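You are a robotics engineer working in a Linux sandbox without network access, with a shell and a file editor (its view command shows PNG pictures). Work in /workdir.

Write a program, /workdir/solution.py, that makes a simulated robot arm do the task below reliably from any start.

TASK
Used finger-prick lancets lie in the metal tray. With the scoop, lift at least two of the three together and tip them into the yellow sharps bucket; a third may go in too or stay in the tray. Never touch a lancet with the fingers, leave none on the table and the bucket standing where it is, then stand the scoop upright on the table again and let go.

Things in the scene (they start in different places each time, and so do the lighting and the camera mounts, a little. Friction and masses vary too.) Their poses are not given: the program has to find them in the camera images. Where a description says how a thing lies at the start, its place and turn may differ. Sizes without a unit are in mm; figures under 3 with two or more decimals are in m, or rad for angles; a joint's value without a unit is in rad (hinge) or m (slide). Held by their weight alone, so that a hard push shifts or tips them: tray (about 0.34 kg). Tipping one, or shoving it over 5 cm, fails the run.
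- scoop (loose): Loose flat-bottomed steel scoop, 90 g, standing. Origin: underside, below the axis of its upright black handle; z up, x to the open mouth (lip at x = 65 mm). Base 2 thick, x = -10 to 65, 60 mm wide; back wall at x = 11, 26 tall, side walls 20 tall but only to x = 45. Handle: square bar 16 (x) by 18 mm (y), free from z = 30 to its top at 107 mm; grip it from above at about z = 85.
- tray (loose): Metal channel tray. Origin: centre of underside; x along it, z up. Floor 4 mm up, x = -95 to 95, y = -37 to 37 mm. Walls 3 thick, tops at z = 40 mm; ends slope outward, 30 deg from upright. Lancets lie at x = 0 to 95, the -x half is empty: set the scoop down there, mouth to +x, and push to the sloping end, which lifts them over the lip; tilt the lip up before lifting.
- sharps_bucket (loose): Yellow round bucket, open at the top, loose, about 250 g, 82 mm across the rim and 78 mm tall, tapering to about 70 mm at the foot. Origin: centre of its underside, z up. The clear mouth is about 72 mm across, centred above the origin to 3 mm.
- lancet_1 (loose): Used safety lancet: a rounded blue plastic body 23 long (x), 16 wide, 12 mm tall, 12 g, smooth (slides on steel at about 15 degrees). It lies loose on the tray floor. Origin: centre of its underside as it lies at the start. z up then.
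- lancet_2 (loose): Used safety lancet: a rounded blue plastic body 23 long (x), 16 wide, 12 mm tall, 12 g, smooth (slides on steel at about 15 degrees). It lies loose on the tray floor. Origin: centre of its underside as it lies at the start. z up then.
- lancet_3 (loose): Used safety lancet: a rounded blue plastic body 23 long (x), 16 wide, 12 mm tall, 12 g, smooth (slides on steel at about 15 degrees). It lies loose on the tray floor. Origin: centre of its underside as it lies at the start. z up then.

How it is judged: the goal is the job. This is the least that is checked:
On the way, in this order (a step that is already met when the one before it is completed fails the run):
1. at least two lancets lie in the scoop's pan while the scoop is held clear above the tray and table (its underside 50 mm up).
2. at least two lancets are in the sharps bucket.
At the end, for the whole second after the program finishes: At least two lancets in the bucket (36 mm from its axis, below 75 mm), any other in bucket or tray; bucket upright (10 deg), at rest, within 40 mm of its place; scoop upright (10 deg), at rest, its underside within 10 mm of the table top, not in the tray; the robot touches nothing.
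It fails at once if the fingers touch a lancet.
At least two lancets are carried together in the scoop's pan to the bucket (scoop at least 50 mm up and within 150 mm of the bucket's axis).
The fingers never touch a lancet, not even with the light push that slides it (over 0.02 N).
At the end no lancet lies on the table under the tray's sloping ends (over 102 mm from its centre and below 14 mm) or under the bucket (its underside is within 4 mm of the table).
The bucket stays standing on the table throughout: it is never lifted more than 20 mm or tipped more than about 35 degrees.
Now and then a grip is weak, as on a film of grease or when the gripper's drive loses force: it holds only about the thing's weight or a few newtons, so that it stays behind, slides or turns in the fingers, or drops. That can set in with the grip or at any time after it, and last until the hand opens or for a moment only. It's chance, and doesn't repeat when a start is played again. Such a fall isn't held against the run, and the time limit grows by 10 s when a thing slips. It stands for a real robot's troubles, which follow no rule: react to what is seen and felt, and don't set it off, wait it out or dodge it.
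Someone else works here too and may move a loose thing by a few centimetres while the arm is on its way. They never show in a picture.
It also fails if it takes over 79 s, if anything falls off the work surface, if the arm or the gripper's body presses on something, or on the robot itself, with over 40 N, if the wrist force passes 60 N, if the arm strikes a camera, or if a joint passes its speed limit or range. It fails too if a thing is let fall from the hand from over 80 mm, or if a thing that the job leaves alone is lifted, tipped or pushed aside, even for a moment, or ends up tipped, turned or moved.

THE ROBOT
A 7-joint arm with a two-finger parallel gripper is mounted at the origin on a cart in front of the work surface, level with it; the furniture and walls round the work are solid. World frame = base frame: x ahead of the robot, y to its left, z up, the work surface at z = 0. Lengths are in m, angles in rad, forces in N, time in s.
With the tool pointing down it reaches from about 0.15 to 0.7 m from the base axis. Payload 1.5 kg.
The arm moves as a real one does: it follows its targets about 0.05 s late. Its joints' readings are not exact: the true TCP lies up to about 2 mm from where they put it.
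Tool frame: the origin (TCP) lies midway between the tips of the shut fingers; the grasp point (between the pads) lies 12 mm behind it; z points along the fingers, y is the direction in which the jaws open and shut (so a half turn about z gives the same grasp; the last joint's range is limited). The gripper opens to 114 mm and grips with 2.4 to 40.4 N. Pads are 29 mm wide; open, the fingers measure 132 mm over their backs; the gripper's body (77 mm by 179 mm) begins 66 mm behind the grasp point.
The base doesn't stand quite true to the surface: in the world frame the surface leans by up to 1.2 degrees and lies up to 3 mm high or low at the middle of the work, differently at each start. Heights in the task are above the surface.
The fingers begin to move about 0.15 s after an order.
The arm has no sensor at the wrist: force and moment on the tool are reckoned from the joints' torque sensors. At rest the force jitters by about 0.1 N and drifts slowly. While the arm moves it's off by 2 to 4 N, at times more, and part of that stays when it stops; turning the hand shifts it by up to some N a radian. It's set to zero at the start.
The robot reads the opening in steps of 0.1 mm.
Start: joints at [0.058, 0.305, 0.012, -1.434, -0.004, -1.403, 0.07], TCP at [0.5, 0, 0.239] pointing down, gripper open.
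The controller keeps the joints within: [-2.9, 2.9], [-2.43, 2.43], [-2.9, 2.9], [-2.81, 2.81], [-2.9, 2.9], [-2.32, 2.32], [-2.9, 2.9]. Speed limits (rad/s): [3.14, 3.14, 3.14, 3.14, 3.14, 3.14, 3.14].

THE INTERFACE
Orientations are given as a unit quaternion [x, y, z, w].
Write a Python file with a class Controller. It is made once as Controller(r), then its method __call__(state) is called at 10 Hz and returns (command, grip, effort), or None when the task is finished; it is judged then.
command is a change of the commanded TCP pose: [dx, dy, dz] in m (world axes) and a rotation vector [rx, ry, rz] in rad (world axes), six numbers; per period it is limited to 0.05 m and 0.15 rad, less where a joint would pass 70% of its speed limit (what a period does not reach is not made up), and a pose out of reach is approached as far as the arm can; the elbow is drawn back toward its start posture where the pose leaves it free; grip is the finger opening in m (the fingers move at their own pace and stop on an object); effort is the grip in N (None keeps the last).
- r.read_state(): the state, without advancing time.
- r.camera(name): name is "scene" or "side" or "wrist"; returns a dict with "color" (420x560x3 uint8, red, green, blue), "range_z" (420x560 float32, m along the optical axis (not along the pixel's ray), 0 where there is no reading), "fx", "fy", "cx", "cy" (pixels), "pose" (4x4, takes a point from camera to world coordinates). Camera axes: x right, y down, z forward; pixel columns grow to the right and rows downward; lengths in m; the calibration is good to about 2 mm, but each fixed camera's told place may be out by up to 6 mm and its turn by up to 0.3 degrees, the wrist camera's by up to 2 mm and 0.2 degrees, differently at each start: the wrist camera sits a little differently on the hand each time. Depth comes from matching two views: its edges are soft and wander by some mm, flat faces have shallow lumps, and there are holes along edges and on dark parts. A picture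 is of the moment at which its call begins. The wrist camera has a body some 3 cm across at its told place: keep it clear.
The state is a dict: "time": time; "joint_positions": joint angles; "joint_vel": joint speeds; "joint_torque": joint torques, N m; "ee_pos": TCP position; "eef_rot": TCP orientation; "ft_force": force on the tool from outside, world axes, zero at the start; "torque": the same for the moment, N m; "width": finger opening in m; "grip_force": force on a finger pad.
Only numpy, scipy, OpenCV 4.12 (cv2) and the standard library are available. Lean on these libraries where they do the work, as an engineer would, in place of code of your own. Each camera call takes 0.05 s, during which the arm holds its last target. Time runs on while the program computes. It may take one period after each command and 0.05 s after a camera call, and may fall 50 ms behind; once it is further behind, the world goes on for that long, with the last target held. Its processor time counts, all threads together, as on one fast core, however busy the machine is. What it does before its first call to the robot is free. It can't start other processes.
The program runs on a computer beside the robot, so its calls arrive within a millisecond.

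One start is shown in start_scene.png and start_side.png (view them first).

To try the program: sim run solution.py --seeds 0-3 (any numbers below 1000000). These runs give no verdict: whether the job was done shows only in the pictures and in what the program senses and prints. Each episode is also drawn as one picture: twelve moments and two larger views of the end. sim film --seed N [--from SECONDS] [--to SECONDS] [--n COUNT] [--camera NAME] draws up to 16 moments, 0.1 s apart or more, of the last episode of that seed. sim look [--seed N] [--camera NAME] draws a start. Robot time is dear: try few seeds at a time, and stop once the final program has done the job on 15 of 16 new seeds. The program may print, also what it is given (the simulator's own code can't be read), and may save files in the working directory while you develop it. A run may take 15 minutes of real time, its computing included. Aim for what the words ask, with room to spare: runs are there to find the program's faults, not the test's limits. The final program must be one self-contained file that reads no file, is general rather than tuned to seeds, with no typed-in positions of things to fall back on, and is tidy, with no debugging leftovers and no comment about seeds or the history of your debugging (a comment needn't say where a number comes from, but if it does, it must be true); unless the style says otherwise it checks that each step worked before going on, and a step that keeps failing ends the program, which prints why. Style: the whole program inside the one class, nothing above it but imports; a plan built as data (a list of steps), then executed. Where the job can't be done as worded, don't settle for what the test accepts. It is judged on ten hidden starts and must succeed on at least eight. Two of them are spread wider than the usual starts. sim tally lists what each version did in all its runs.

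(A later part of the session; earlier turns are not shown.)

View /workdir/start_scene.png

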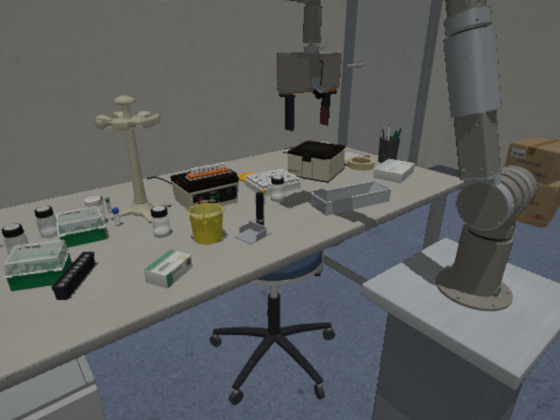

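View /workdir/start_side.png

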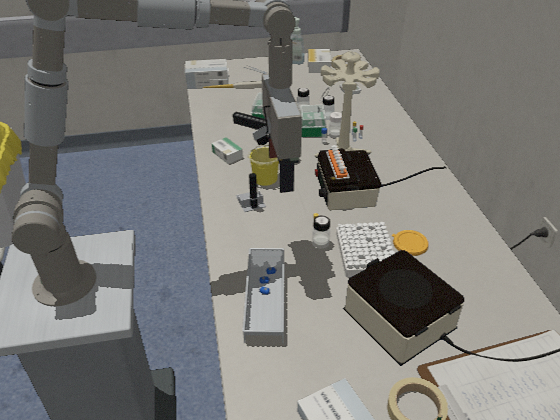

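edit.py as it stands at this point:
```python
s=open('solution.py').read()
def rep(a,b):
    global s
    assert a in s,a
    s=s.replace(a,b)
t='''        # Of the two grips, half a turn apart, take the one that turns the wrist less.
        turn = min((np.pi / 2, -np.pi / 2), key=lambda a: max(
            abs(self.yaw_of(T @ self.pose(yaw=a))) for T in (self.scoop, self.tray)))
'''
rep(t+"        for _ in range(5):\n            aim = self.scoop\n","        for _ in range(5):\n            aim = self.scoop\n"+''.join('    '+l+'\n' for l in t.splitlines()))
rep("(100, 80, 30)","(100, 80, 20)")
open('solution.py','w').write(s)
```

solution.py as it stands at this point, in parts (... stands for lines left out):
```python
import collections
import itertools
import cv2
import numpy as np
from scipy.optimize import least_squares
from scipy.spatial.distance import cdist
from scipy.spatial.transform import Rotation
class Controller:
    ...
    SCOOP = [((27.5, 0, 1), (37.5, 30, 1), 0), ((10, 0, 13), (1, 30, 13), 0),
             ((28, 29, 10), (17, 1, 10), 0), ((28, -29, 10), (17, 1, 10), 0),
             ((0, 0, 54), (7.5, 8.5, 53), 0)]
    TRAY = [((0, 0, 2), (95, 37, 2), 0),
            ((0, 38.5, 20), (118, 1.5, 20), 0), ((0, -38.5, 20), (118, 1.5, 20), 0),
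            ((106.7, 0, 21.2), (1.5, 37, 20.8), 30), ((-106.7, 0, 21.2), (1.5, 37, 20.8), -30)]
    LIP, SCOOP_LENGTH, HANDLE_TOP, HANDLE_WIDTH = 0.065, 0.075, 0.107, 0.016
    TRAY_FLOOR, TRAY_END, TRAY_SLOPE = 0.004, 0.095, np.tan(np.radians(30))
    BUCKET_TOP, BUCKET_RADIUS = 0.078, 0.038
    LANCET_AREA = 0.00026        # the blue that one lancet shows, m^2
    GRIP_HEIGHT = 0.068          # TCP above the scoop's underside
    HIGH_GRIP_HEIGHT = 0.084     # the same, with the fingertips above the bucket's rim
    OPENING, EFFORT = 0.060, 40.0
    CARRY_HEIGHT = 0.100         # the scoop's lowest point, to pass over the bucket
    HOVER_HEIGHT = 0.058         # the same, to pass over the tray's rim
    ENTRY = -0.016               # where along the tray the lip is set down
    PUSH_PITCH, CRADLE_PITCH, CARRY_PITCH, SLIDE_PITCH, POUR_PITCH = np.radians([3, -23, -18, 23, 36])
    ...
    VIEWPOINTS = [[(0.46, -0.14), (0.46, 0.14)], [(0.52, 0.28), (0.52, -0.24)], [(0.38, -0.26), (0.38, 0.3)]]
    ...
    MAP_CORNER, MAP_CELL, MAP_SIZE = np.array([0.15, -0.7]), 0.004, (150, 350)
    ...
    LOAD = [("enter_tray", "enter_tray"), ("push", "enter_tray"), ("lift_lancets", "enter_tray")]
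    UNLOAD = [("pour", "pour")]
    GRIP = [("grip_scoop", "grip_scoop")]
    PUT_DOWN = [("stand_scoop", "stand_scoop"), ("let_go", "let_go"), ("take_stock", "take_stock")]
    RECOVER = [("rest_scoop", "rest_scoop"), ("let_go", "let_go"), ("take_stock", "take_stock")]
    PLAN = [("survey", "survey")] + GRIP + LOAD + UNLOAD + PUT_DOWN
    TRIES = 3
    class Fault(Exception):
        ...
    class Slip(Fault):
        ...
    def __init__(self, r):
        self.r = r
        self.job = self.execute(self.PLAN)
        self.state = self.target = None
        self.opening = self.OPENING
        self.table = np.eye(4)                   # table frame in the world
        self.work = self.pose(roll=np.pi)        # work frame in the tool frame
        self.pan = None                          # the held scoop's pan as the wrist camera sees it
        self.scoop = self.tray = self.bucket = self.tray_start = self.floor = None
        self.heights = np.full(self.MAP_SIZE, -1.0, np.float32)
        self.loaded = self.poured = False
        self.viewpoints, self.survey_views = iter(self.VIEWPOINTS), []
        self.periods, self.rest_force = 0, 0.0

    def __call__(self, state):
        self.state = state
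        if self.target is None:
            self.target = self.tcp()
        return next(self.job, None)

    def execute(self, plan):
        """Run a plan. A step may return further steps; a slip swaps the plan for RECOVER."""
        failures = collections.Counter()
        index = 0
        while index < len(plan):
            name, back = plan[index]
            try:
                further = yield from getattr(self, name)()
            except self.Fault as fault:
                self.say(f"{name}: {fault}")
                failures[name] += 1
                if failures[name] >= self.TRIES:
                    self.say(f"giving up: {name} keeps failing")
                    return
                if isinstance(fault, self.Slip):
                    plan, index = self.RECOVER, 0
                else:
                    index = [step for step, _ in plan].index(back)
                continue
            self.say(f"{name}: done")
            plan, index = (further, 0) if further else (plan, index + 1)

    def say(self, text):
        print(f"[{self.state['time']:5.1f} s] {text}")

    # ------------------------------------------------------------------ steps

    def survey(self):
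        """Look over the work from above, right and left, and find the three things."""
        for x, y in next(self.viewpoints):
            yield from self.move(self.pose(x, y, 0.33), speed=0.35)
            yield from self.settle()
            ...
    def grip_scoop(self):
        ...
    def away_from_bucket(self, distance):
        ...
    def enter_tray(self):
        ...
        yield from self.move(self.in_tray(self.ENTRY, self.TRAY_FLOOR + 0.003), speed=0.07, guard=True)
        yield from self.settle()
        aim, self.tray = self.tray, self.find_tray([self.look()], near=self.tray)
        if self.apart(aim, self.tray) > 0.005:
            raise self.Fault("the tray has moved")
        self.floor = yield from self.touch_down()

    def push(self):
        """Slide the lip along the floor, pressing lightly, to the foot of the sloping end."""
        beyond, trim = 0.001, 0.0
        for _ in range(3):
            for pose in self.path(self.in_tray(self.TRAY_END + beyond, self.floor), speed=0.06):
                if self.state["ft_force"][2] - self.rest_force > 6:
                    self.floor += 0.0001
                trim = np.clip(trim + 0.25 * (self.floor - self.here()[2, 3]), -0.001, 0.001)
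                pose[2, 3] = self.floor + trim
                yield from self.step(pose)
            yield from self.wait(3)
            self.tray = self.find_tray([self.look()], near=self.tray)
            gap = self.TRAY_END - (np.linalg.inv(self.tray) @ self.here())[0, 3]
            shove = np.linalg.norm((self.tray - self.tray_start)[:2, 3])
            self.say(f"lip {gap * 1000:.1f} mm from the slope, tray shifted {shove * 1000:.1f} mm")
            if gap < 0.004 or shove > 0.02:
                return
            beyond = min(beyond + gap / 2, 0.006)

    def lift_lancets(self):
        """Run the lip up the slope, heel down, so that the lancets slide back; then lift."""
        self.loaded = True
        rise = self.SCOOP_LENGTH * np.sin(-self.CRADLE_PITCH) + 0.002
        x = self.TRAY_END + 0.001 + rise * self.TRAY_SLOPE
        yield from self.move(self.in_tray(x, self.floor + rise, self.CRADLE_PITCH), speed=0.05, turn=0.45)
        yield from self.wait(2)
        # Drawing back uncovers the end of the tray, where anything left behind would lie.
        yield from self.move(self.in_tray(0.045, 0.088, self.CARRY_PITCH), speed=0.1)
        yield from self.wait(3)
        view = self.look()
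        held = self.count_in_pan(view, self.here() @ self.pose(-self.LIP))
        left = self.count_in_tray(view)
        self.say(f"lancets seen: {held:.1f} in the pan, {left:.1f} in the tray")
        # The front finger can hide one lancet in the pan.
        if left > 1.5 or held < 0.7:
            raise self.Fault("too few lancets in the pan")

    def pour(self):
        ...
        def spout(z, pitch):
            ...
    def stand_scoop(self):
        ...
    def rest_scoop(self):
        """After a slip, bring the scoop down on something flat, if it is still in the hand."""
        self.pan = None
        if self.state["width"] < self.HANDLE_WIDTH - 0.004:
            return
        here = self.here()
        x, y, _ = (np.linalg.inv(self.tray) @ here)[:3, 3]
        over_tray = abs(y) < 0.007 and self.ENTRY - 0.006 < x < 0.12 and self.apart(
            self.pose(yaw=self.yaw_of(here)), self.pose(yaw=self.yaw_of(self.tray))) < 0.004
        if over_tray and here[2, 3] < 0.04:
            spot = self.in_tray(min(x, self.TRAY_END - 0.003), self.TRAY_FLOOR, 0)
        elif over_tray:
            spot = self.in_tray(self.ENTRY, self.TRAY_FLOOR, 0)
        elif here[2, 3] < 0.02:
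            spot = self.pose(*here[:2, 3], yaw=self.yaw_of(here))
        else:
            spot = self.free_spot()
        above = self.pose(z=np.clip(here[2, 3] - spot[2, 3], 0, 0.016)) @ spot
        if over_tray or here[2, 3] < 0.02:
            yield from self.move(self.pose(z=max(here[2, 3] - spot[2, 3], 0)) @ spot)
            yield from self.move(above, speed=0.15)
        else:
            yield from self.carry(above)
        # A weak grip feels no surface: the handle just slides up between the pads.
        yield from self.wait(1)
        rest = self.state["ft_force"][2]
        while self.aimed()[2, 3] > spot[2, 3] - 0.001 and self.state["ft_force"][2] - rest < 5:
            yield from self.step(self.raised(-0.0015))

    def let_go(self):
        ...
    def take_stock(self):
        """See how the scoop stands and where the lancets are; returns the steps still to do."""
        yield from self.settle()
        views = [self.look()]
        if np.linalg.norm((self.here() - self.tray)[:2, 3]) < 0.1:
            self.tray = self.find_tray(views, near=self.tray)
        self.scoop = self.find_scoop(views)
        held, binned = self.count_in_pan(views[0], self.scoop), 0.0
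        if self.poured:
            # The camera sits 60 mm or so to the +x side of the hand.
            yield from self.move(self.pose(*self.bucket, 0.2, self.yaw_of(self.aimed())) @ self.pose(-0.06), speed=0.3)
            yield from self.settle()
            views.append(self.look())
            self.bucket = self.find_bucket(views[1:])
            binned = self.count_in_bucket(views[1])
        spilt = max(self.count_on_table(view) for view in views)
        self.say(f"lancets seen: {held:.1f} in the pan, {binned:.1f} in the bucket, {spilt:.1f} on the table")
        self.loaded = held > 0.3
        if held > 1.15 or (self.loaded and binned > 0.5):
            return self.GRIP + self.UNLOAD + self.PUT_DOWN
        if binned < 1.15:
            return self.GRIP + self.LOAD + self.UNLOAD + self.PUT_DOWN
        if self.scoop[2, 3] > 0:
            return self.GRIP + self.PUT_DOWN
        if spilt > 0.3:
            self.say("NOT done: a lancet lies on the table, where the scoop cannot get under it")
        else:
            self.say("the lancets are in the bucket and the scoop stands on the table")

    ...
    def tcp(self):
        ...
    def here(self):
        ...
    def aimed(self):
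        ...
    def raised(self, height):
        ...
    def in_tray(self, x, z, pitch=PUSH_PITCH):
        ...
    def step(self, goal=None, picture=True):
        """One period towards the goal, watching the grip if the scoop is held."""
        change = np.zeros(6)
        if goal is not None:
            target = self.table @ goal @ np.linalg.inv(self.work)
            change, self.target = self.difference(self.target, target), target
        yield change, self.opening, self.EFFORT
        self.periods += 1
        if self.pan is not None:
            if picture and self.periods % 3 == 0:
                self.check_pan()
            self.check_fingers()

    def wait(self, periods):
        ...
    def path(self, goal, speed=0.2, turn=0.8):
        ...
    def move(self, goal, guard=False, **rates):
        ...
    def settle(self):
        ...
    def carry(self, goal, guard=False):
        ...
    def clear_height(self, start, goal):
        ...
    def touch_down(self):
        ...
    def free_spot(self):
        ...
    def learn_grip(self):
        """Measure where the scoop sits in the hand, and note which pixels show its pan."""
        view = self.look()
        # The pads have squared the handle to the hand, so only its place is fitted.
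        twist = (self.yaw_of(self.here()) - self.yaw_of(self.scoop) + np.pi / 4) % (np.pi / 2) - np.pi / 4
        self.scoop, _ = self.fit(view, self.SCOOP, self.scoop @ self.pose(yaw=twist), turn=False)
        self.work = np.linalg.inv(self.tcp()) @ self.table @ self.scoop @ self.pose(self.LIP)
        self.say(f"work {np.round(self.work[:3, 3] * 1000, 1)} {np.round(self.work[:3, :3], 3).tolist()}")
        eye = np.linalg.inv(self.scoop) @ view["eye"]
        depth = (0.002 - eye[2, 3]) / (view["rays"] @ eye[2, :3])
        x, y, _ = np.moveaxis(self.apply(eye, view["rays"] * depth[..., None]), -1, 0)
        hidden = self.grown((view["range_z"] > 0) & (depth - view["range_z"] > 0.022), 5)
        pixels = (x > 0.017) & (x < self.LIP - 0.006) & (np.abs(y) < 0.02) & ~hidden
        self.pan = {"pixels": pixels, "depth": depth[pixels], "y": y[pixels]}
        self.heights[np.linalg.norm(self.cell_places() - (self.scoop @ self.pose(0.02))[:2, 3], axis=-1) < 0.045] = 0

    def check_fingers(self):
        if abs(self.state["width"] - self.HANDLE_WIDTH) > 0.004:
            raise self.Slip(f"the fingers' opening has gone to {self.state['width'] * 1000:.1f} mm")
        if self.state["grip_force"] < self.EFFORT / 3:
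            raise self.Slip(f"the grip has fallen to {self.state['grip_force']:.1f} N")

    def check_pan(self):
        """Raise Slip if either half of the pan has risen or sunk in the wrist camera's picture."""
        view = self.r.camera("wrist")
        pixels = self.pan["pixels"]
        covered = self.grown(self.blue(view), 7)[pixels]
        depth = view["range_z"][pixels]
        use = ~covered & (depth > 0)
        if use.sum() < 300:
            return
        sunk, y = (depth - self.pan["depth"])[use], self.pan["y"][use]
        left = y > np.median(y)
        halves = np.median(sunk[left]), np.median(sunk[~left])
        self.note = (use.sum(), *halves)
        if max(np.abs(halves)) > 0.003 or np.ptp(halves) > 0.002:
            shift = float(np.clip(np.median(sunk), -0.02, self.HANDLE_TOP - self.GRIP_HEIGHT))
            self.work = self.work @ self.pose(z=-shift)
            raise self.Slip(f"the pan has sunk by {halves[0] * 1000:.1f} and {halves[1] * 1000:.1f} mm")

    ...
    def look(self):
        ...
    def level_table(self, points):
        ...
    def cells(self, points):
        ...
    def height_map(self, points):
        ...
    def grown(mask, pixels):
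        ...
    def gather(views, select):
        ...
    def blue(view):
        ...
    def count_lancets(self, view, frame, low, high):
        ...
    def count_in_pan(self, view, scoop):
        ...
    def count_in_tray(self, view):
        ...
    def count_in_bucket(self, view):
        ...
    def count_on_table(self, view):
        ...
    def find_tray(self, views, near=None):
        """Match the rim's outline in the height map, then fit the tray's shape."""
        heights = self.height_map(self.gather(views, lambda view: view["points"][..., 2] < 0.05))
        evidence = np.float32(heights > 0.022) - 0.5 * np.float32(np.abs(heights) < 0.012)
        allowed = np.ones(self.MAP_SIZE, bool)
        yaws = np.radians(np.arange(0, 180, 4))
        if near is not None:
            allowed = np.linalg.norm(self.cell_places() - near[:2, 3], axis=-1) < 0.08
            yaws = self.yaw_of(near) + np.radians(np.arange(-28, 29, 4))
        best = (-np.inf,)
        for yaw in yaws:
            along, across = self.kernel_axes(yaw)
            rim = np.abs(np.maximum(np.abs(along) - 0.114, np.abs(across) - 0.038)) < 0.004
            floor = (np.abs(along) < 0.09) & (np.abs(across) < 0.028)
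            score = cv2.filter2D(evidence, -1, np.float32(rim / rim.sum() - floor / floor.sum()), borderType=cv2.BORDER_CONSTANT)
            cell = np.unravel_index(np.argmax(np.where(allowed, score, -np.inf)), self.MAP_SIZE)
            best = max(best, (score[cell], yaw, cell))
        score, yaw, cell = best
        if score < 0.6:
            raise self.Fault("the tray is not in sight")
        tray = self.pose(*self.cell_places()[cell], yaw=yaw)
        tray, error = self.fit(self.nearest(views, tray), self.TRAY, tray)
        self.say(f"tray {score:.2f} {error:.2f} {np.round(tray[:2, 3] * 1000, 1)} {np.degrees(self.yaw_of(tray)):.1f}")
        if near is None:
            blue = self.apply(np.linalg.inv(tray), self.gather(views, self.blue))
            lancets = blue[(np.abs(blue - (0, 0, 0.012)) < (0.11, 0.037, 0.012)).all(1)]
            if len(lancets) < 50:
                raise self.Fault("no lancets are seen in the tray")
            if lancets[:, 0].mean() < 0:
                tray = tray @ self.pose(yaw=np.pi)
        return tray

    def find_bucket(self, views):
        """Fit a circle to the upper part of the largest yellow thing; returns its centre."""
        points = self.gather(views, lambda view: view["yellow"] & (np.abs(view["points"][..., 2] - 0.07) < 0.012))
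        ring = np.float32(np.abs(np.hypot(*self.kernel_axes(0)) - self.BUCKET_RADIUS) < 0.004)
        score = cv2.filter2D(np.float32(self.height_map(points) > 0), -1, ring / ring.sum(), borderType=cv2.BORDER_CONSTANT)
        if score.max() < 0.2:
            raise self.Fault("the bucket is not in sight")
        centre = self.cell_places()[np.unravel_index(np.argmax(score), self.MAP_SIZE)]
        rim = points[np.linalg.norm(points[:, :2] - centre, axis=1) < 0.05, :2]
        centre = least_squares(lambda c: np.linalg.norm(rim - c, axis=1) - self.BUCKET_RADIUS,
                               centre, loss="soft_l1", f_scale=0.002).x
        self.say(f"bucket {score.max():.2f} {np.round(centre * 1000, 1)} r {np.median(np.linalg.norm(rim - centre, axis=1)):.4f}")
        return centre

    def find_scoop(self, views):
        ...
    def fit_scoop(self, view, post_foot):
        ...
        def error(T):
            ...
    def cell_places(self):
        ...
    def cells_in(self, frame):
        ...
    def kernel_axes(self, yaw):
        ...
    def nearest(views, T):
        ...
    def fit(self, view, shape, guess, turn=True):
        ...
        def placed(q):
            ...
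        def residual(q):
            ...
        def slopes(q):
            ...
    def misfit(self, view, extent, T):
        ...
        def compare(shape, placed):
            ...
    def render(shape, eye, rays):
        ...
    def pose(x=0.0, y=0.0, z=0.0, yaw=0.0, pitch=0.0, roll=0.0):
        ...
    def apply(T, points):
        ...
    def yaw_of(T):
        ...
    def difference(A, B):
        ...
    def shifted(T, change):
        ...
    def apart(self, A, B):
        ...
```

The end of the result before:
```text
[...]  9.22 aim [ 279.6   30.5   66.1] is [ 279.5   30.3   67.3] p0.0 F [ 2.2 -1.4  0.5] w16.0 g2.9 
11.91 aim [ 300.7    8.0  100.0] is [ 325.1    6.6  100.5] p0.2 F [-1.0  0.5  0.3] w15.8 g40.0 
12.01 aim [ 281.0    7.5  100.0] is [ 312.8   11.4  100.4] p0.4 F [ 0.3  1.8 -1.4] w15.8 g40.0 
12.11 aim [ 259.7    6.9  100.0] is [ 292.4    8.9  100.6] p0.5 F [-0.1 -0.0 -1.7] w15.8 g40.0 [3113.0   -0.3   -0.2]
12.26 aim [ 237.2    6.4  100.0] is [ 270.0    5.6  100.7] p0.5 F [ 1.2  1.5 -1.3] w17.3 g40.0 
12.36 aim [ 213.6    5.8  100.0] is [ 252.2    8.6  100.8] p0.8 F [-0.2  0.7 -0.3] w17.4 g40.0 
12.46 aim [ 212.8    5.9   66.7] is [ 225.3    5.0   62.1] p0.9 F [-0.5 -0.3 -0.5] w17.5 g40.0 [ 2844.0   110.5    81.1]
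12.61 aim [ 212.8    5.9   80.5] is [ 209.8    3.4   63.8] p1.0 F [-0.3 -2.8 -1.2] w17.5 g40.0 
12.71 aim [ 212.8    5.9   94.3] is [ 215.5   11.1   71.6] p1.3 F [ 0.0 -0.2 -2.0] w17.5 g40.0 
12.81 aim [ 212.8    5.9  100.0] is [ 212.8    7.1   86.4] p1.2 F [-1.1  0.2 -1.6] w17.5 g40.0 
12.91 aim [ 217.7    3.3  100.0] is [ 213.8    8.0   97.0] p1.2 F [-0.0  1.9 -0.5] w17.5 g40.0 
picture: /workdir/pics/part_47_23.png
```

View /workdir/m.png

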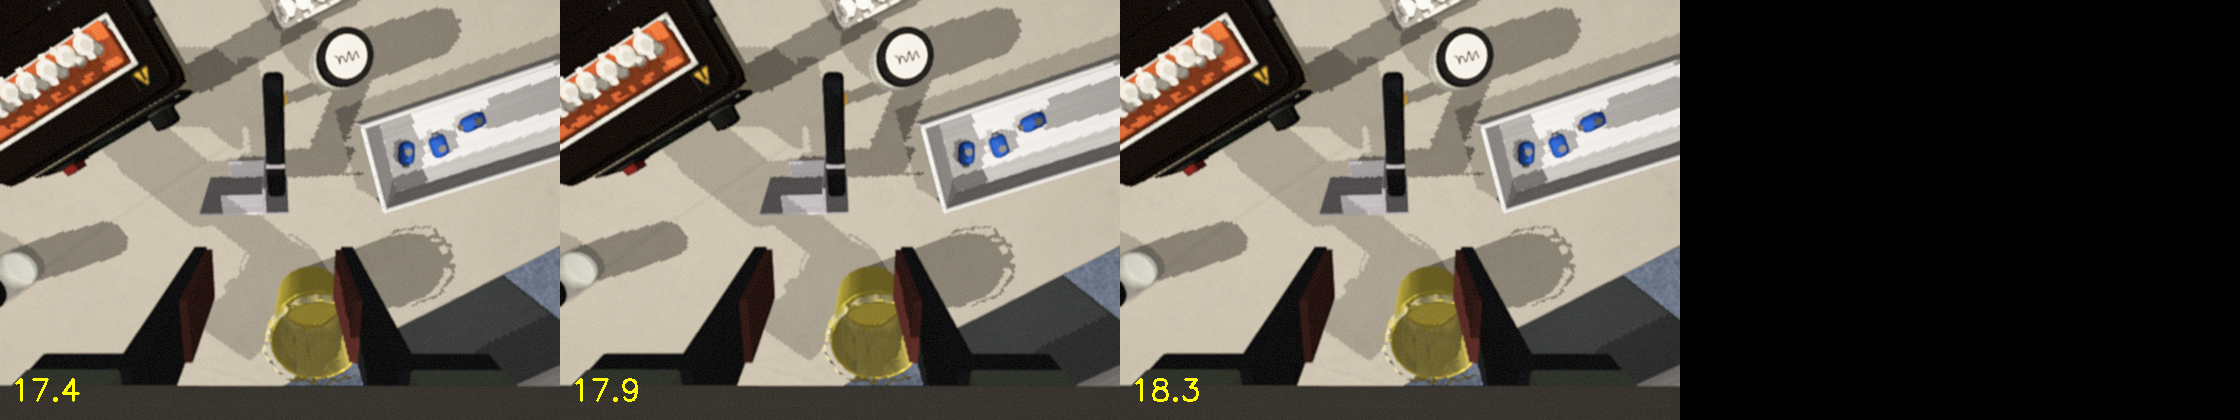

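```bash
cd /workdir; cat > edit.py <<'E'
import re
s=open('solution.py').read()
def sub(a,b,new):
    global s
    i=s.index(a); j=s.index(b,i); s=s[:i]+new+s[j:]
def rep(a,b):
    global s
    assert a in s,a
    s=s.replace(a,b)
s=re.sub(r'\n *self\.say\(f?"(tray \{|bucket \{|scoop "|work \{).*','',s)
s=re.sub(r'\n *self\.note = .*','',s)
rep("tray, error = self.fit","tray, _ = self.fit")
rep('''        centre = least_squares(lambda c: np.linalg.norm(rim - c, axis=1) - self.BUCKET_RADIUS,
                               centre, loss="soft_l1", f_scale=0.002).x
        return centre
''','''        return least_squares(lambda c: np.linalg.norm(rim - c, axis=1) - self.BUCKET_RADIUS,
                             centre, loss="soft_l1", f_scale=0.002).x
''')
sub("    def execute","    def say",'''    def execute(self, plan):
        """Run a plan. A step may return a new plan; a slip swaps the plan for RECOVER."""
        setbacks = collections.Counter()
        index = 0
        while index < len(plan):
            name, back = plan[index]
            try:
                further = yield from getattr(self, name)()
            except self.Slip as slip:
                self.say(f"{name}: {slip}")
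                plan, index = self.RECOVER, 0
            except self.Fault as fault:
                self.say(f"{name}: {fault}")
                index = [step for step, _ in plan].index(back)
            else:
                if not further:
                    self.say(f"{name}: done")
                    index += 1
                    continue
                self.say(f"{name}: still to do: {', '.join(step for step, _ in further)}")
                plan, index = further, 0
            setbacks[name] += 1
            if setbacks[name] >= self.TRIES:
                self.say(f"giving up: {name} keeps failing")
                return

''')
rep("TRIES = 3","TRIES = 4")
rep("self.viewpoints, self.survey_views = iter(self.VIEWPOINTS), []","self.viewpoints, self.survey_views = itertools.cycle(self.VIEWPOINTS), []")
sub("    def push(self)","    def lift_lancets",'''    def push(self):
        """Slide the lip along the floor, pressing lightly, to the foot of the sloping end."""
        trim = 0.0
        for stop in (0.055, self.TRAY_END + 0.001, self.TRAY_END + 0.004):
            if np.linalg.norm((self.tray - self.tray_start)[:2, 3]) > 0.025:
                raise self.Fault("the tray slides away in front of the scoop")
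            for pose in self.path(self.in_tray(stop, self.floor), speed=0.06):
                if self.state["ft_force"][2] - self.rest_force > 6:
                    self.floor += 0.0001
                trim = np.clip(trim + 0.25 * (self.floor - self.here()[2, 3]), -0.001, 0.001)
                pose[2, 3] = self.floor + trim
                yield from self.step(pose)
            yield from self.wait(2)
            self.tray = self.find_tray([self.look()], near=self.tray)
            gap = self.TRAY_END - (np.linalg.inv(self.tray) @ self.here())[0, 3]
            if gap < 0.004:
                return
        if gap > 0.01:
            raise self.Fault(f"the lip stops {gap * 1000:.0f} mm short of the slope")

''')
rep('''        self.pan = None
        if self.state["width"] < self.HANDLE_WIDTH - 0.004:
            return
''','''        self.pan = None
        if not self.held:
            return
''')
rep('''        self.pan = None
        self.opening = self.OPENING
''','''        self.pan, self.held = None, False
        self.opening = self.OPENING
''')
rep("self.loaded = self.poured = False","self.held = self.loaded = self.poured = False")
rep('''        if self.pan is not None:
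            if picture and self.periods % 3 == 0:
                self.check_pan()
            self.check_fingers()
''','''        if self.held and self.state["width"] < self.HANDLE_WIDTH - 0.004:
            self.held = False
            raise self.Slip("the scoop has dropped out of the fingers")
        if self.pan is not None:
            weak = self.state["grip_force"] < self.EFFORT / 3
            if weak or (picture and self.periods % 3 == 0):
                self.check_pan()
            if weak:
                raise self.Slip(f"the grip has fallen to {self.state['grip_force']:.1f} N")
''')
sub("    def check_fingers","    def check_pan","")
rep('''        self.pan = {"pixels"''','''        self.held = True
        self.pan = {"pixels"''')
rep('''            shift = float(np.clip(np.median(sunk), -0.02, self.HANDLE_TOP - self.GRIP_HEIGHT))
            self.work = self.work @ self.pose(z=-shift)
''','''            self.held = min(halves) < self.HANDLE_TOP - self.GRIP_HEIGHT + 0.01
            self.work = self.work @ self.pose(z=-np.clip(np.median(sunk), -0.02, 0.04))
''')
rep('''        self.scoop = self.find_scoop(views)
        held, binned''','''        try:
            self.scoop = self.find_scoop(views)
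        except self.Fault:
            yield from self.move(self.raised(0.05))
            raise
        in_tray = self.scoop[2, 3] > 0
        held, binned''')
rep("        if held > 1.15 or (self.loaded and binned > 0.5):","        # In the tray, lancets that lie against the lip can look as if they were in the pan.\n        if (held > 1.15 and not in_tray) or (self.loaded and binned > 1.15):")
rep("        if self.scoop[2, 3] > 0:\n","        if in_tray:\n")
rep("            # The camera sits 60 mm or so to the +x side of the hand.\n","            # The hand stops short so that the camera, at its side, looks into the bucket.\n")
s=re.sub(r'\bheld(?=[ ,:])(?![^\n]*""")',lambda m:m.group(0),s)
open('solution.py','w').write(s)
E
python3 edit.py; cat solution.py
```

```text
import collections
import itertools

import cv2
import numpy as np
from scipy.optimize import least_squares
from scipy.spatial.distance import cdist
from scipy.spatial.transform import Rotation


class Controller:
    """Scoops the lancets out of the tray, tips them into the bucket and puts the scoop down.

    Poses are 4x4 matrices in the table frame (the world frame, levelled to the surface).
    Moves steer the work frame: the TCP while the hand is empty, the middle of the lip while
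    it holds the scoop. Positive pitch is lip down. Steps are generators that yield one
    command a period.
    """

    # Shapes as boxes in the thing's own frame: centre (mm), half sizes (mm), pitch (deg).
    SCOOP = [((27.5, 0, 1), (37.5, 30, 1), 0), ((10, 0, 13), (1, 30, 13), 0),
             ((28, 29, 10), (17, 1, 10), 0), ((28, -29, 10), (17, 1, 10), 0),
             ((0, 0, 54), (7.5, 8.5, 53), 0)]
    TRAY = [((0, 0, 2), (95, 37, 2), 0),
            ((0, 38.5, 20), (118, 1.5, 20), 0), ((0, -38.5, 20), (118, 1.5, 20), 0),
            ((106.7, 0, 21.2), (1.5, 37, 20.8), 30), ((-106.7, 0, 21.2), (1.5, 37, 20.8), -30)]
    LIP, SCOOP_LENGTH, HANDLE_TOP, HANDLE_WIDTH = 0.065, 0.075, 0.107, 0.016
    TRAY_FLOOR, TRAY_END, TRAY_SLOPE = 0.004, 0.095, np.tan(np.radians(30))
    BUCKET_TOP, BUCKET_RADIUS = 0.078, 0.038
    LANCET_AREA = 0.00026        # the blue that one lancet shows, m^2

    GRIP_HEIGHT = 0.068          # TCP above the scoop's underside
    HIGH_GRIP_HEIGHT = 0.084     # the same, with the fingertips above the bucket's rim
    OPENING, EFFORT = 0.060, 40.0
    CARRY_HEIGHT = 0.100         # the scoop's lowest point, to pass over the bucket
    HOVER_HEIGHT = 0.058         # the same, to pass over the tray's rim
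    ENTRY = -0.016               # where along the tray the lip is set down
    PUSH_PITCH, CRADLE_PITCH, CARRY_PITCH, SLIDE_PITCH, POUR_PITCH = np.radians([3, -23, -18, 23, 36])

    # Pairs of places from which the work is surveyed, the later ones if a thing is not found.
    VIEWPOINTS = [[(0.46, -0.14), (0.46, 0.14)], [(0.52, 0.28), (0.52, -0.24)], [(0.38, -0.26), (0.38, 0.3)]]

    # Top-down height maps cover the arm's reach.
    MAP_CORNER, MAP_CELL, MAP_SIZE = np.array([0.15, -0.7]), 0.004, (150, 350)

    # A plan is a list of steps: the method to run, and the step to go back to if it fails.
    LOAD = [("enter_tray", "enter_tray"), ("push", "enter_tray"), ("lift_lancets", "enter_tray")]
    UNLOAD = [("pour", "pour")]
    GRIP = [("grip_scoop", "grip_scoop")]
    PUT_DOWN = [("stand_scoop", "stand_scoop"), ("let_go", "let_go"), ("take_stock", "take_stock")]
    RECOVER = [("rest_scoop", "rest_scoop"), ("let_go", "let_go"), ("take_stock", "take_stock")]
    PLAN = [("survey", "survey")] + GRIP + LOAD + UNLOAD + PUT_DOWN
    TRIES = 4

    class Fault(Exception):
        """A step's check failed."""

    class Slip(Fault):
        """The grip has weakened, or the scoop has moved in the fingers or left them."""

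    def __init__(self, r):
        self.r = r
        self.job = self.execute(self.PLAN)
        self.state = self.target = None
        self.opening = self.OPENING
        self.table = np.eye(4)                   # table frame in the world
        self.work = self.pose(roll=np.pi)        # work frame in the tool frame
        self.pan = None                          # the held scoop's pan as the wrist camera sees it
        self.scoop = self.tray = self.bucket = self.tray_start = self.floor = None
        self.heights = np.full(self.MAP_SIZE, -1.0, np.float32)
        self.held = self.loaded = self.poured = False
        self.viewpoints, self.survey_views = itertools.cycle(self.VIEWPOINTS), []
        self.periods, self.rest_force = 0, 0.0

    def __call__(self, state):
        self.state = state
        if self.target is None:
            self.target = self.tcp()
        return next(self.job, None)

    def execute(self, plan):
        """Run a plan. A step may return a new plan; a slip swaps the plan for RECOVER."""
        setbacks = collections.Counter()
        index = 0
        while index < len(plan):
            name, back = plan[index]
            try:
                further = yield from getattr(self, name)()
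            except self.Slip as slip:
                self.say(f"{name}: {slip}")
                plan, index = self.RECOVER, 0
            except self.Fault as fault:
                self.say(f"{name}: {fault}")
                index = [step for step, _ in plan].index(back)
            else:
                if not further:
                    self.say(f"{name}: done")
                    index += 1
                    continue
                self.say(f"{name}: still to do: {', '.join(step for step, _ in further)}")
                plan, index = further, 0
            setbacks[name] += 1
            if setbacks[name] >= self.TRIES:
                self.say(f"giving up: {name} keeps failing")
                return

    def say(self, text):
        print(f"[{self.state['time']:5.1f} s] {text}")

    # ------------------------------------------------------------------ steps

    def survey(self):
        """Look over the work from above, right and left, and find the three things."""
        for x, y in next(self.viewpoints):
            yield from self.move(self.pose(x, y, 0.33), speed=0.35)
            yield from self.settle()
            self.survey_views.append(self.look())
        self.tray = self.find_tray(self.survey_views)
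        self.bucket = self.find_bucket(self.survey_views)
        self.scoop = self.find_scoop(self.survey_views)

    def grip_scoop(self):
        """Grip the handle by its front and back faces, so that the pads hold the scoop's pitch."""
        if self.opening < self.OPENING:
            yield from self.let_go()
        for _ in range(5):
            aim = self.scoop
            # Of the two grips, half a turn apart, take the one that turns the wrist less.
            turn = min((np.pi / 2, -np.pi / 2), key=lambda a: max(
                abs(self.yaw_of(T @ self.pose(yaw=a))) for T in (self.scoop, self.tray)))
            yield from self.move(aim @ self.pose(z=self.HANDLE_TOP + 0.02, yaw=turn), speed=0.3)
            yield from self.settle()
            self.scoop = self.find_scoop([self.look()])
            if self.apart(aim, self.scoop) < 0.012:
                break
        else:
            raise self.Fault("the scoop does not stay in one place")
        along, across = np.moveaxis(np.abs(self.cells_in(self.scoop)), -1, 0)
        crowded = (self.heights[(along > 0.016) & (along < 0.06) & (across < 0.028)] > 0.058).any()
        height = self.HIGH_GRIP_HEIGHT if crowded or self.away_from_bucket(0.056).any() else self.GRIP_HEIGHT
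        try:
            yield from self.move(self.scoop @ self.pose(z=height, yaw=turn), speed=0.1, guard=True)
            yield from self.settle()
            if self.apart(self.scoop, self.find_scoop([self.look()])) > 0.008:
                raise self.Fault("the scoop is not between the fingers")
        except self.Fault:
            yield from self.move(self.raised(0.06))
            raise
        self.opening = 0.0
        for _ in range(15):
            yield from self.wait(1)
            if self.state["width"] < self.HANDLE_WIDTH + 0.004:
                break
        yield from self.wait(2)
        if abs(self.state["width"] - self.HANDLE_WIDTH) > 0.003:
            raise self.Fault(f"the fingers closed to {self.state['width'] * 1000:.1f} mm")
        self.learn_grip()
        yield from self.move(self.pose(*self.away_from_bucket(0.056)) @ self.raised(0.015), speed=0.08)
        self.check_pan()

    def away_from_bucket(self, distance):
        """The shift that takes all of the scoop's base at least this far from the bucket's axis."""
        axis = (np.linalg.inv(self.scoop) @ (*self.bucket, 0, 1))[:2]
        away = np.clip(axis, (self.LIP - self.SCOOP_LENGTH, -0.03), (self.LIP, 0.03)) - axis
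        return self.scoop[:2, :2] @ away * max(0.0, distance / max(np.linalg.norm(away), 0.001) - 1)

    def enter_tray(self):
        """Carry the scoop to the tray's empty half and set its lip on the floor."""
        for _ in range(5):
            aim = self.tray
            yield from self.carry(self.in_tray(self.ENTRY, self.HOVER_HEIGHT))
            yield from self.settle()
            self.tray = self.find_tray([self.look()], near=aim)
            if self.apart(aim, self.tray) < 0.004:
                break
        else:
            raise self.Fault("the tray does not stay in one place")
        if self.tray_start is None:
            self.tray_start = self.tray
        yield from self.move(self.in_tray(self.ENTRY, self.TRAY_FLOOR + 0.003), speed=0.07, guard=True)
        yield from self.settle()
        aim, self.tray = self.tray, self.find_tray([self.look()], near=self.tray)
        if self.apart(aim, self.tray) > 0.005:
            raise self.Fault("the tray has moved")
        self.floor = yield from self.touch_down()

    def push(self):
        """Slide the lip along the floor, pressing lightly, to the foot of the sloping end."""
        trim = 0.0
        for stop in (0.055, self.TRAY_END + 0.001, self.TRAY_END + 0.004):
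            if np.linalg.norm((self.tray - self.tray_start)[:2, 3]) > 0.025:
                raise self.Fault("the tray slides away in front of the scoop")
            for pose in self.path(self.in_tray(stop, self.floor), speed=0.06):
                if self.state["ft_force"][2] - self.rest_force > 6:
                    self.floor += 0.0001
                trim = np.clip(trim + 0.25 * (self.floor - self.here()[2, 3]), -0.001, 0.001)
                pose[2, 3] = self.floor + trim
                yield from self.step(pose)
            yield from self.wait(2)
            self.tray = self.find_tray([self.look()], near=self.tray)
            gap = self.TRAY_END - (np.linalg.inv(self.tray) @ self.here())[0, 3]
            if gap < 0.004:
                return
        if gap > 0.01:
            raise self.Fault(f"the lip stops {gap * 1000:.0f} mm short of the slope")

    def lift_lancets(self):
        """Run the lip up the slope, heel down, so that the lancets slide back; then lift."""
        self.loaded = True
        rise = self.SCOOP_LENGTH * np.sin(-self.CRADLE_PITCH) + 0.002
        x = self.TRAY_END + 0.001 + rise * self.TRAY_SLOPE
        yield from self.move(self.in_tray(x, self.floor + rise, self.CRADLE_PITCH), speed=0.05, turn=0.45)
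        yield from self.wait(2)
        # Drawing back uncovers the end of the tray, where anything left behind would lie.
        yield from self.move(self.in_tray(0.045, 0.088, self.CARRY_PITCH), speed=0.1)
        yield from self.wait(3)
        view = self.look()
        held = self.count_in_pan(view, self.here() @ self.pose(-self.LIP))
        left = self.count_in_tray(view)
        self.say(f"lancets seen: {held:.1f} in the pan, {left:.1f} in the tray")
        # The front finger can hide one lancet in the pan.
        if left > 1.5 or held < 0.7:
            raise self.Fault("too few lancets in the pan")

    def pour(self):
        """Tip the scoop about its lip, which dips into the middle of the bucket's mouth.

        The drop is then as short as it can be, and the pan covers half the mouth against a rebound.
        """
        # Tipping across the arm, a little inward, keeps the hand from the things behind the work.
        heading = np.arctan2(*self.bucket[::-1]) / 2 + np.copysign(np.pi / 2, self.yaw_of(self.aimed()))

        def spout(z, pitch):
            return self.pose(*self.bucket, z, heading) @ self.pose(-0.004, pitch=pitch)

        high = self.CARRY_HEIGHT + self.SCOOP_LENGTH * np.sin(-self.CARRY_PITCH)
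        for _ in range(5):
            aim = self.bucket
            yield from self.carry(spout(high, self.CARRY_PITCH))
            yield from self.settle()
            self.bucket = self.find_bucket([self.look()])
            if np.linalg.norm(aim - self.bucket) < 0.008:
                break
        else:
            raise self.Fault("the bucket does not stay in one place")
        yield from self.move(spout(self.BUCKET_TOP + 0.005, 0), speed=0.06, turn=0.4)
        yield from self.wait(2)
        aim, self.bucket = self.bucket, self.find_bucket([self.look()])
        if np.linalg.norm(aim - self.bucket) > 0.006:
            raise self.Fault("the bucket has moved")
        self.poured = True
        yield from self.move(spout(self.BUCKET_TOP - 0.002, self.SLIDE_PITCH), turn=0.3)
        yield from self.move(spout(self.BUCKET_TOP - 0.002, self.POUR_PITCH), turn=0.6)
        yield from self.wait(2)
        view = self.look()
        held = self.count_in_pan(view, self.here() @ self.pose(-self.LIP))
        self.say(f"lancets seen: {held:.1f} in the pan, {self.count_in_bucket(view):.1f} in the bucket")
        self.loaded = held > 0.3
        yield from self.move(spout(self.CARRY_HEIGHT, 0), turn=0.9)
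        if self.loaded:
            raise self.Fault("a lancet has stayed in the pan")

    def stand_scoop(self):
        """Stand the scoop on the nearest free spot of the table."""
        self.look()
        yield from self.carry(self.pose(z=0.003) @ self.free_spot(), guard=True)
        yield from self.settle()
        yield from self.touch_down()

    def rest_scoop(self):
        """After a slip, bring the scoop down on something flat, if it is still in the hand."""
        self.pan = None
        if not self.held:
            return
        here = self.here()
        x, y, _ = (np.linalg.inv(self.tray) @ here)[:3, 3]
        over_tray = abs(y) < 0.007 and self.ENTRY - 0.006 < x < 0.12 and self.apart(
            self.pose(yaw=self.yaw_of(here)), self.pose(yaw=self.yaw_of(self.tray))) < 0.004
        if over_tray and here[2, 3] < 0.04:
            spot = self.in_tray(min(x, self.TRAY_END - 0.003), self.TRAY_FLOOR, 0)
        elif over_tray:
            spot = self.in_tray(self.ENTRY, self.TRAY_FLOOR, 0)
        elif here[2, 3] < 0.02:
            spot = self.pose(*here[:2, 3], yaw=self.yaw_of(here))
        else:
            spot = self.free_spot()
        above = self.pose(z=np.clip(here[2, 3] - spot[2, 3], 0, 0.016)) @ spot
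        if over_tray or here[2, 3] < 0.02:
            yield from self.move(self.pose(z=max(here[2, 3] - spot[2, 3], 0)) @ spot)
            yield from self.move(above, speed=0.15)
        else:
            yield from self.carry(above)
        # A weak grip feels no surface: the handle just slides up between the pads.
        yield from self.wait(1)
        rest = self.state["ft_force"][2]
        while self.aimed()[2, 3] > spot[2, 3] - 0.001 and self.state["ft_force"][2] - rest < 5:
            yield from self.step(self.raised(-0.0015))

    def let_go(self):
        """Open the hand and draw it straight up, clear of the handle."""
        self.pan, self.held = None, False
        self.opening = self.OPENING
        self.work = self.pose(roll=np.pi)
        for _ in range(15):
            yield from self.wait(1)
< truncated lines 306-495 >
...ixels]
        use = ~covered & (depth > 0)
        if use.sum() < 300:
            return
        sunk, y = (depth - self.pan["depth"])[use], self.pan["y"][use]
        left = y > np.median(y)
        halves = np.median(sunk[left]), np.median(sunk[~left])
        if max(np.abs(halves)) > 0.003 or np.ptp(halves) > 0.002:
            self.held = min(halves) < self.HANDLE_TOP - self.GRIP_HEIGHT + 0.01
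            self.work = self.work @ self.pose(z=-np.clip(np.median(sunk), -0.02, 0.04))
            raise self.Slip(f"the pan has sunk by {halves[0] * 1000:.1f} and {halves[1] * 1000:.1f} mm")

    # ------------------------------------------------------------------ perception

    def look(self):
        """A wrist picture with its points in the table frame, less those on the hand.

        Also renews the table's plane and the map of what stands on it.
        """
        view = self.r.camera("wrist")
        v, u = np.indices(view["range_z"].shape, np.float32)
        rays = np.dstack([(u - view["cx"]) / view["fx"], (v - view["cy"]) / view["fy"], np.ones_like(u)]).astype(np.float32)
        local, valid = rays * view["range_z"][..., None], view["range_z"] > 0
        x, y, z = np.moveaxis(self.apply(np.linalg.inv(self.tcp()) @ view["pose"], local), -1, 0)
        hand = (z < -0.06) | ((z < 0.004) & (np.abs(x) < 0.022) & (np.abs(np.abs(y) - self.state["width"] / 2 - 0.018) < 0.022))
        valid &= ~self.grown(hand & valid, 5)
        self.level_table(self.apply(view["pose"], local[::4, ::4][valid[::4, ::4]]))
        eye = np.linalg.inv(self.table) @ view["pose"]
        points = self.apply(eye, local)
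        yellow = cv2.inRange(cv2.cvtColor(view["color"], cv2.COLOR_RGB2HSV), (21, 90, 40), (36, 255, 255)) > 0
        view.update(rays=rays, eye=eye, valid=valid, points=points, yellow=yellow)
        if self.opening < self.OPENING:
            from_lip = self.apply(np.linalg.inv(self.here()), points)
            valid = valid & ~self.grown(valid & (np.abs(from_lip - (-0.038, 0, 0.06)) < (0.045, 0.037, 0.064)).all(-1), 6)
        heights = self.height_map(points[valid])
        self.heights = np.where(heights > -1, heights, self.heights)
        return view

    def level_table(self, points):
        points = points[(np.abs(points[:, 2]) < 0.02) & (np.hypot(points[:, 0], points[:, 1]) > 0.3)]
        terms = np.c_[points[:, :2], np.ones(len(points))]
        keep = np.ones(len(points), bool)
        for band in (0.006, 0.003, 0.002, 0.0015, 0.0015):
            plane = np.linalg.lstsq(terms[keep], points[keep, 2], rcond=None)[0]
            keep = np.abs(terms @ plane - points[:, 2]) < band
        self.table = self.pose(z=plane[2], pitch=-np.arctan(plane[0]), roll=np.arctan(plane[1]))

    def cells(self, points):
        """The map cells of those points that lie on the map, and which points they are."""
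        cells = np.round((points[:, :2] - self.MAP_CORNER) / self.MAP_CELL).astype(int)
        inside = ((cells >= 0) & (cells < self.MAP_SIZE)).all(1)
        return tuple(cells[inside].T), inside

    def height_map(self, points):
        """The highest point in each cell; -1 where nothing was seen."""
        cells, inside = self.cells(points)
        heights = np.full(self.MAP_SIZE, -1.0, np.float32)
        np.maximum.at(heights, cells, points[inside, 2])
        return heights

    @staticmethod
    def grown(mask, pixels):
        return cv2.dilate(np.uint8(mask), np.ones((2 * pixels + 1,) * 2)) > 0

    @staticmethod
    def gather(views, select):
        return np.vstack([view["points"][view["valid"] & select(view)] for view in views])

    @staticmethod
    def blue(view):
        return cv2.inRange(cv2.cvtColor(view["color"], cv2.COLOR_RGB2HSV), (100, 80, 20), (128, 255, 255)) > 0

    def count_lancets(self, view, frame, low, high):
        """How many lancets' worth of blue shows in a box, given by its corners in a frame."""
        blue = self.blue(view) & (view["range_z"] > 0)
        points = self.apply(np.linalg.inv(frame), view["points"][blue])
        depth = view["range_z"][blue][((points > low) & (points < high)).all(1)]
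        return float(np.sum((depth / view["fx"]) ** 2)) / self.LANCET_AREA

    def count_in_pan(self, view, scoop):
        return self.count_lancets(view, scoop, (0.005, -0.033, 0), (self.LIP + 0.005, 0.033, 0.04))

    def count_in_tray(self, view):
        return self.count_lancets(view, self.tray, (-0.115, -0.04, 0), (0.115, 0.04, 0.035))

    def count_in_bucket(self, view):
        return self.count_lancets(view, self.pose(*self.bucket), (-0.038, -0.038, 0), (0.038, 0.038, 0.06))

    def count_on_table(self, view):
        near_table = self.count_lancets(view, np.eye(4), (0, -1, 0), (1, 1, 0.025))
        return max(0.0, near_table - self.count_in_tray(view) - self.count_in_bucket(view) - self.count_in_pan(view, self.scoop))

    def find_tray(self, views, near=None):
        """Match the rim's outline in the height map, then fit the tray's shape."""
        heights = self.height_map(self.gather(views, lambda view: view["points"][..., 2] < 0.05))
        evidence = np.float32(heights > 0.022) - 0.5 * np.float32(np.abs(heights) < 0.012)
        allowed = np.ones(self.MAP_SIZE, bool)
        yaws = np.radians(np.arange(0, 180, 4))
        if near is not None:
            allowed = np.linalg.norm(self.cell_places() - near[:2, 3], axis=-1) < 0.08
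            yaws = self.yaw_of(near) + np.radians(np.arange(-28, 29, 4))
        best = (-np.inf,)
        for yaw in yaws:
            along, across = self.kernel_axes(yaw)
            rim = np.abs(np.maximum(np.abs(along) - 0.114, np.abs(across) - 0.038)) < 0.004
            floor = (np.abs(along) < 0.09) & (np.abs(across) < 0.028)
            score = cv2.filter2D(evidence, -1, np.float32(rim / rim.sum() - floor / floor.sum()), borderType=cv2.BORDER_CONSTANT)
            cell = np.unravel_index(np.argmax(np.where(allowed, score, -np.inf)), self.MAP_SIZE)
            best = max(best, (score[cell], yaw, cell))
        score, yaw, cell = best
        if score < 0.6:
            raise self.Fault("the tray is not in sight")
        tray = self.pose(*self.cell_places()[cell], yaw=yaw)
        tray, _ = self.fit(self.nearest(views, tray), self.TRAY, tray)
        if near is None:
            blue = self.apply(np.linalg.inv(tray), self.gather(views, self.blue))
            lancets = blue[(np.abs(blue - (0, 0, 0.012)) < (0.11, 0.037, 0.012)).all(1)]
            if len(lancets) < 50:
                raise self.Fault("no lancets are seen in the tray")
            if lancets[:, 0].mean() < 0:
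                tray = tray @ self.pose(yaw=np.pi)
        return tray

    def find_bucket(self, views):
        """Fit a circle to the upper part of the largest yellow thing; returns its centre."""
        points = self.gather(views, lambda view: view["yellow"] & (np.abs(view["points"][..., 2] - 0.07) < 0.012))
        ring = np.float32(np.abs(np.hypot(*self.kernel_axes(0)) - self.BUCKET_RADIUS) < 0.004)
        score = cv2.filter2D(np.float32(self.height_map(points) > 0), -1, ring / ring.sum(), borderType=cv2.BORDER_CONSTANT)
        if score.max() < 0.2:
            raise self.Fault("the bucket is not in sight")
        centre = self.cell_places()[np.unravel_index(np.argmax(score), self.MAP_SIZE)]
        rim = points[np.linalg.norm(points[:, :2] - centre, axis=1) < 0.05, :2]
        return least_squares(lambda c: np.linalg.norm(rim - c, axis=1) - self.BUCKET_RADIUS,
                             centre, loss="soft_l1", f_scale=0.002).x

    def find_scoop(self, views):
        """Look for the top of a slim post as tall as the handle, then fit the scoop's shape round it."""
        best = (np.inf,)
        for view in views:
            top = view["valid"] & (np.abs(view["points"][..., 2] - self.HANDLE_TOP) < 0.012)
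            points = view["points"][top]
            cells, inside = self.cells(points)
            area = np.zeros(self.MAP_SIZE, np.float32)
            np.add.at(area, cells, (view["range_z"][top][inside] / view["fx"]) ** 2)
            post, around = (cv2.boxFilter(area, -1, (size, size), normalize=False) for size in (7, 17))
            _, _, _, centres = cv2.connectedComponentsWithStats(np.uint8((post > 0.00007) & (post > 0.8 * around)))
            for centre in self.MAP_CORNER + centres[1:, ::-1] * self.MAP_CELL:
                x, y = points[np.linalg.norm(points[:, :2] - centre, axis=1) < 0.018, :2].mean(0)
                in_tray = (np.abs(np.linalg.inv(self.tray) @ (x, y, 0, 1))[:2] < (0.11, 0.035)).all()
                post_foot = self.pose(x, y, self.TRAY_FLOOR if in_tray else 0.0)
                best = min(best, self.fit_scoop(view, post_foot), key=lambda pair: pair[0])
        if best[0] > 4:
            raise self.Fault("no upright scoop is in sight")
        return best[1]

    def fit_scoop(self, view, post_foot):
        """Fit the scoop round a post from its likeliest headings; returns the misfit and the pose."""
        misfit = self.misfit(view, [((0, 0, 54), (60, 60, 54), 0)], post_foot)

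        def error(T):
            return np.minimum(np.abs(misfit(self.SCOOP, T)), 8).mean()

        guesses = [post_foot @ self.pose(yaw=yaw) for yaw in np.radians(np.arange(0, 360, 12))]
        errors = np.array([error(T) for T in guesses])
        dips = [k for k in np.argsort(errors) if errors[k] <= min(errors[k - 1], errors[(k + 1) % len(errors)])]
        fits = [self.fit(view, self.SCOOP, guesses[k]) for k in dips[:3]]
        scoop, remaining = min(fits, key=lambda fit: error(fit[0]))
        return remaining, scoop

    def cell_places(self):
        return self.MAP_CORNER + np.moveaxis(np.indices(self.MAP_SIZE), 0, -1) * self.MAP_CELL

    def cells_in(self, frame):
        """The places of the map's cells in a frame that lies flat."""
        return (self.cell_places() - frame[:2, 3]) @ frame[:2, :2]

    def kernel_axes(self, yaw):
        """Coordinates along and across a heading for the cells of a filter on the map."""
        a, b = np.mgrid[-34:35, -34:35] * self.MAP_CELL
        return a * np.cos(yaw) + b * np.sin(yaw), b * np.cos(yaw) - a * np.sin(yaw)

    @staticmethod
    def nearest(views, T):
        return min(views, key=lambda view: np.linalg.norm((view["eye"] - T)[:2, 3]))

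    def fit(self, view, shape, guess, turn=True):
        """Slide and turn a shape on the table until it gives the measured depth.

        Returns its pose and the mean misfit in mm.
        """
        misfit = self.misfit(view, shape, guess)

        def placed(q):
            return guess @ self.pose(q[0] / 1000, q[1] / 1000, yaw=q[2] * 0.015 if turn else 0.0)

        def residual(q):
            return misfit(shape, placed(q))

        def slopes(q):
            return np.column_stack([(residual(q + d) - residual(q - d)) / 1.4 for d in 0.7 * np.eye(len(q))])

        result = least_squares(residual, np.zeros(3 if turn else 2), slopes,
                               loss="soft_l1", f_scale=2.0, max_nfev=10, xtol=0.01, ftol=1e-3)
        return placed(result.x), np.minimum(np.abs(result.fun), 10).mean()

    def misfit(self, view, extent, T):
        """A function giving rendered less measured depth (mm) in a window round the extent.

        Pixels that show the bucket, or something taller than the extent, are left out.
        """
        corners = np.array([np.add(centre, np.multiply(half, signs)) for centre, half, _ in extent
                            for signs in itertools.product((-1, 1), repeat=3)]) / 1000
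        seen = self.apply(np.linalg.inv(view["eye"]) @ T, corners)
        pixels = seen[:, :2] / seen[:, 2:] * (view["fx"], view["fy"]) + (view["cx"], view["cy"])
        (u0, v0), (u1, v1) = np.clip([pixels.min(0) - 12, pixels.max(0) + 12], 0, view["valid"].shape[::-1]).astype(int)
        window = np.s_[v0:v1, u0:u1]
        valid, heights = view["valid"][window], view["points"][window][..., 2]
        if valid.sum() < 500:
            raise self.Fault("the thing looked for is out of the picture")
        use = valid & ~self.grown(view["yellow"][window] | (valid & (heights > corners[:, 2].max() + 0.014)), 5)
        rays = np.ascontiguousarray(view["rays"][window].reshape(-1, 3).T)
        ground = np.float32(-view["eye"][2, 3] / (view["eye"][2, :3] @ rays))
        measured = np.where(heights < -0.01, ground.reshape(valid.shape), view["range_z"][window])
        if extent is not self.TRAY:
            ground = np.minimum(ground, self.render(self.TRAY, np.linalg.inv(self.tray) @ view["eye"], rays))

        def compare(shape, placed):
            depth = np.minimum(self.render(shape, np.linalg.inv(placed) @ view["eye"], rays), ground)
            # Like the camera, fatten and soften the edges of near things.
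            depth = cv2.erode(depth.reshape(valid.shape), cv2.getStructuringElement(cv2.MORPH_CROSS, (3, 3)))
            return 1000 * (cv2.GaussianBlur(depth, (0, 0), 1.5) - measured)[use]

        return compare

    @staticmethod
    def render(shape, eye, rays):
        """Depth along each ray to the nearest box, seen from a camera pose in the shape's frame."""
        depth = np.full(rays.shape[1], np.inf, np.float32)
        for centre, half, pitch in shape:
            c, s = np.cos(np.radians(pitch)), np.sin(np.radians(pitch))
            turn = np.array([[c, 0, -s], [0, 1, 0], [s, 0, c]])
            origin = np.float32(turn @ (eye[:3, 3] - np.array(centre) / 1000))[:, None]
            inverse = 1 / (np.float32(turn @ eye[:3, :3]) @ rays + np.float32(1e-9))
            middle, spread = -origin * inverse, np.float32(half)[:, None] / 1000 * np.abs(inverse)
            near, far = (middle - spread).max(0), (middle + spread).min(0)
            depth = np.where(near < far, np.minimum(depth, near), depth)
        return depth

    # ------------------------------------------------------------------ geometry

    @staticmethod
    def pose(x=0.0, y=0.0, z=0.0, yaw=0.0, pitch=0.0, roll=0.0):
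        T = np.eye(4)
        T[:3, :3] = Rotation.from_euler("ZYX", [yaw, pitch, roll]).as_matrix()
        T[:3, 3] = x, y, z
        return T

    @staticmethod
    def apply(T, points):
        return points @ np.float32(T[:3, :3].T) + np.float32(T[:3, 3])

    @staticmethod
    def yaw_of(T):
        return np.arctan2(T[1, 0], T[0, 0])

    @staticmethod
    def difference(A, B):
        """The shift and rotation vector that take pose A to pose B."""
        return np.r_[(B - A)[:3, 3], Rotation.from_matrix(B[:3, :3] @ A[:3, :3].T).as_rotvec()]

    @staticmethod
    def shifted(T, change):
        result = T.copy()
        result[:3, 3] += change[:3]
        result[:3, :3] = Rotation.from_rotvec(change[3:]).as_matrix() @ T[:3, :3]
        return result

    def apart(self, A, B):
        """Distance between two poses, a turn counting by what it moves the scoop's lip."""
        change = self.difference(A, B)
        return np.linalg.norm(change[:3]) + self.LIP * np.linalg.norm(change[3:])
```

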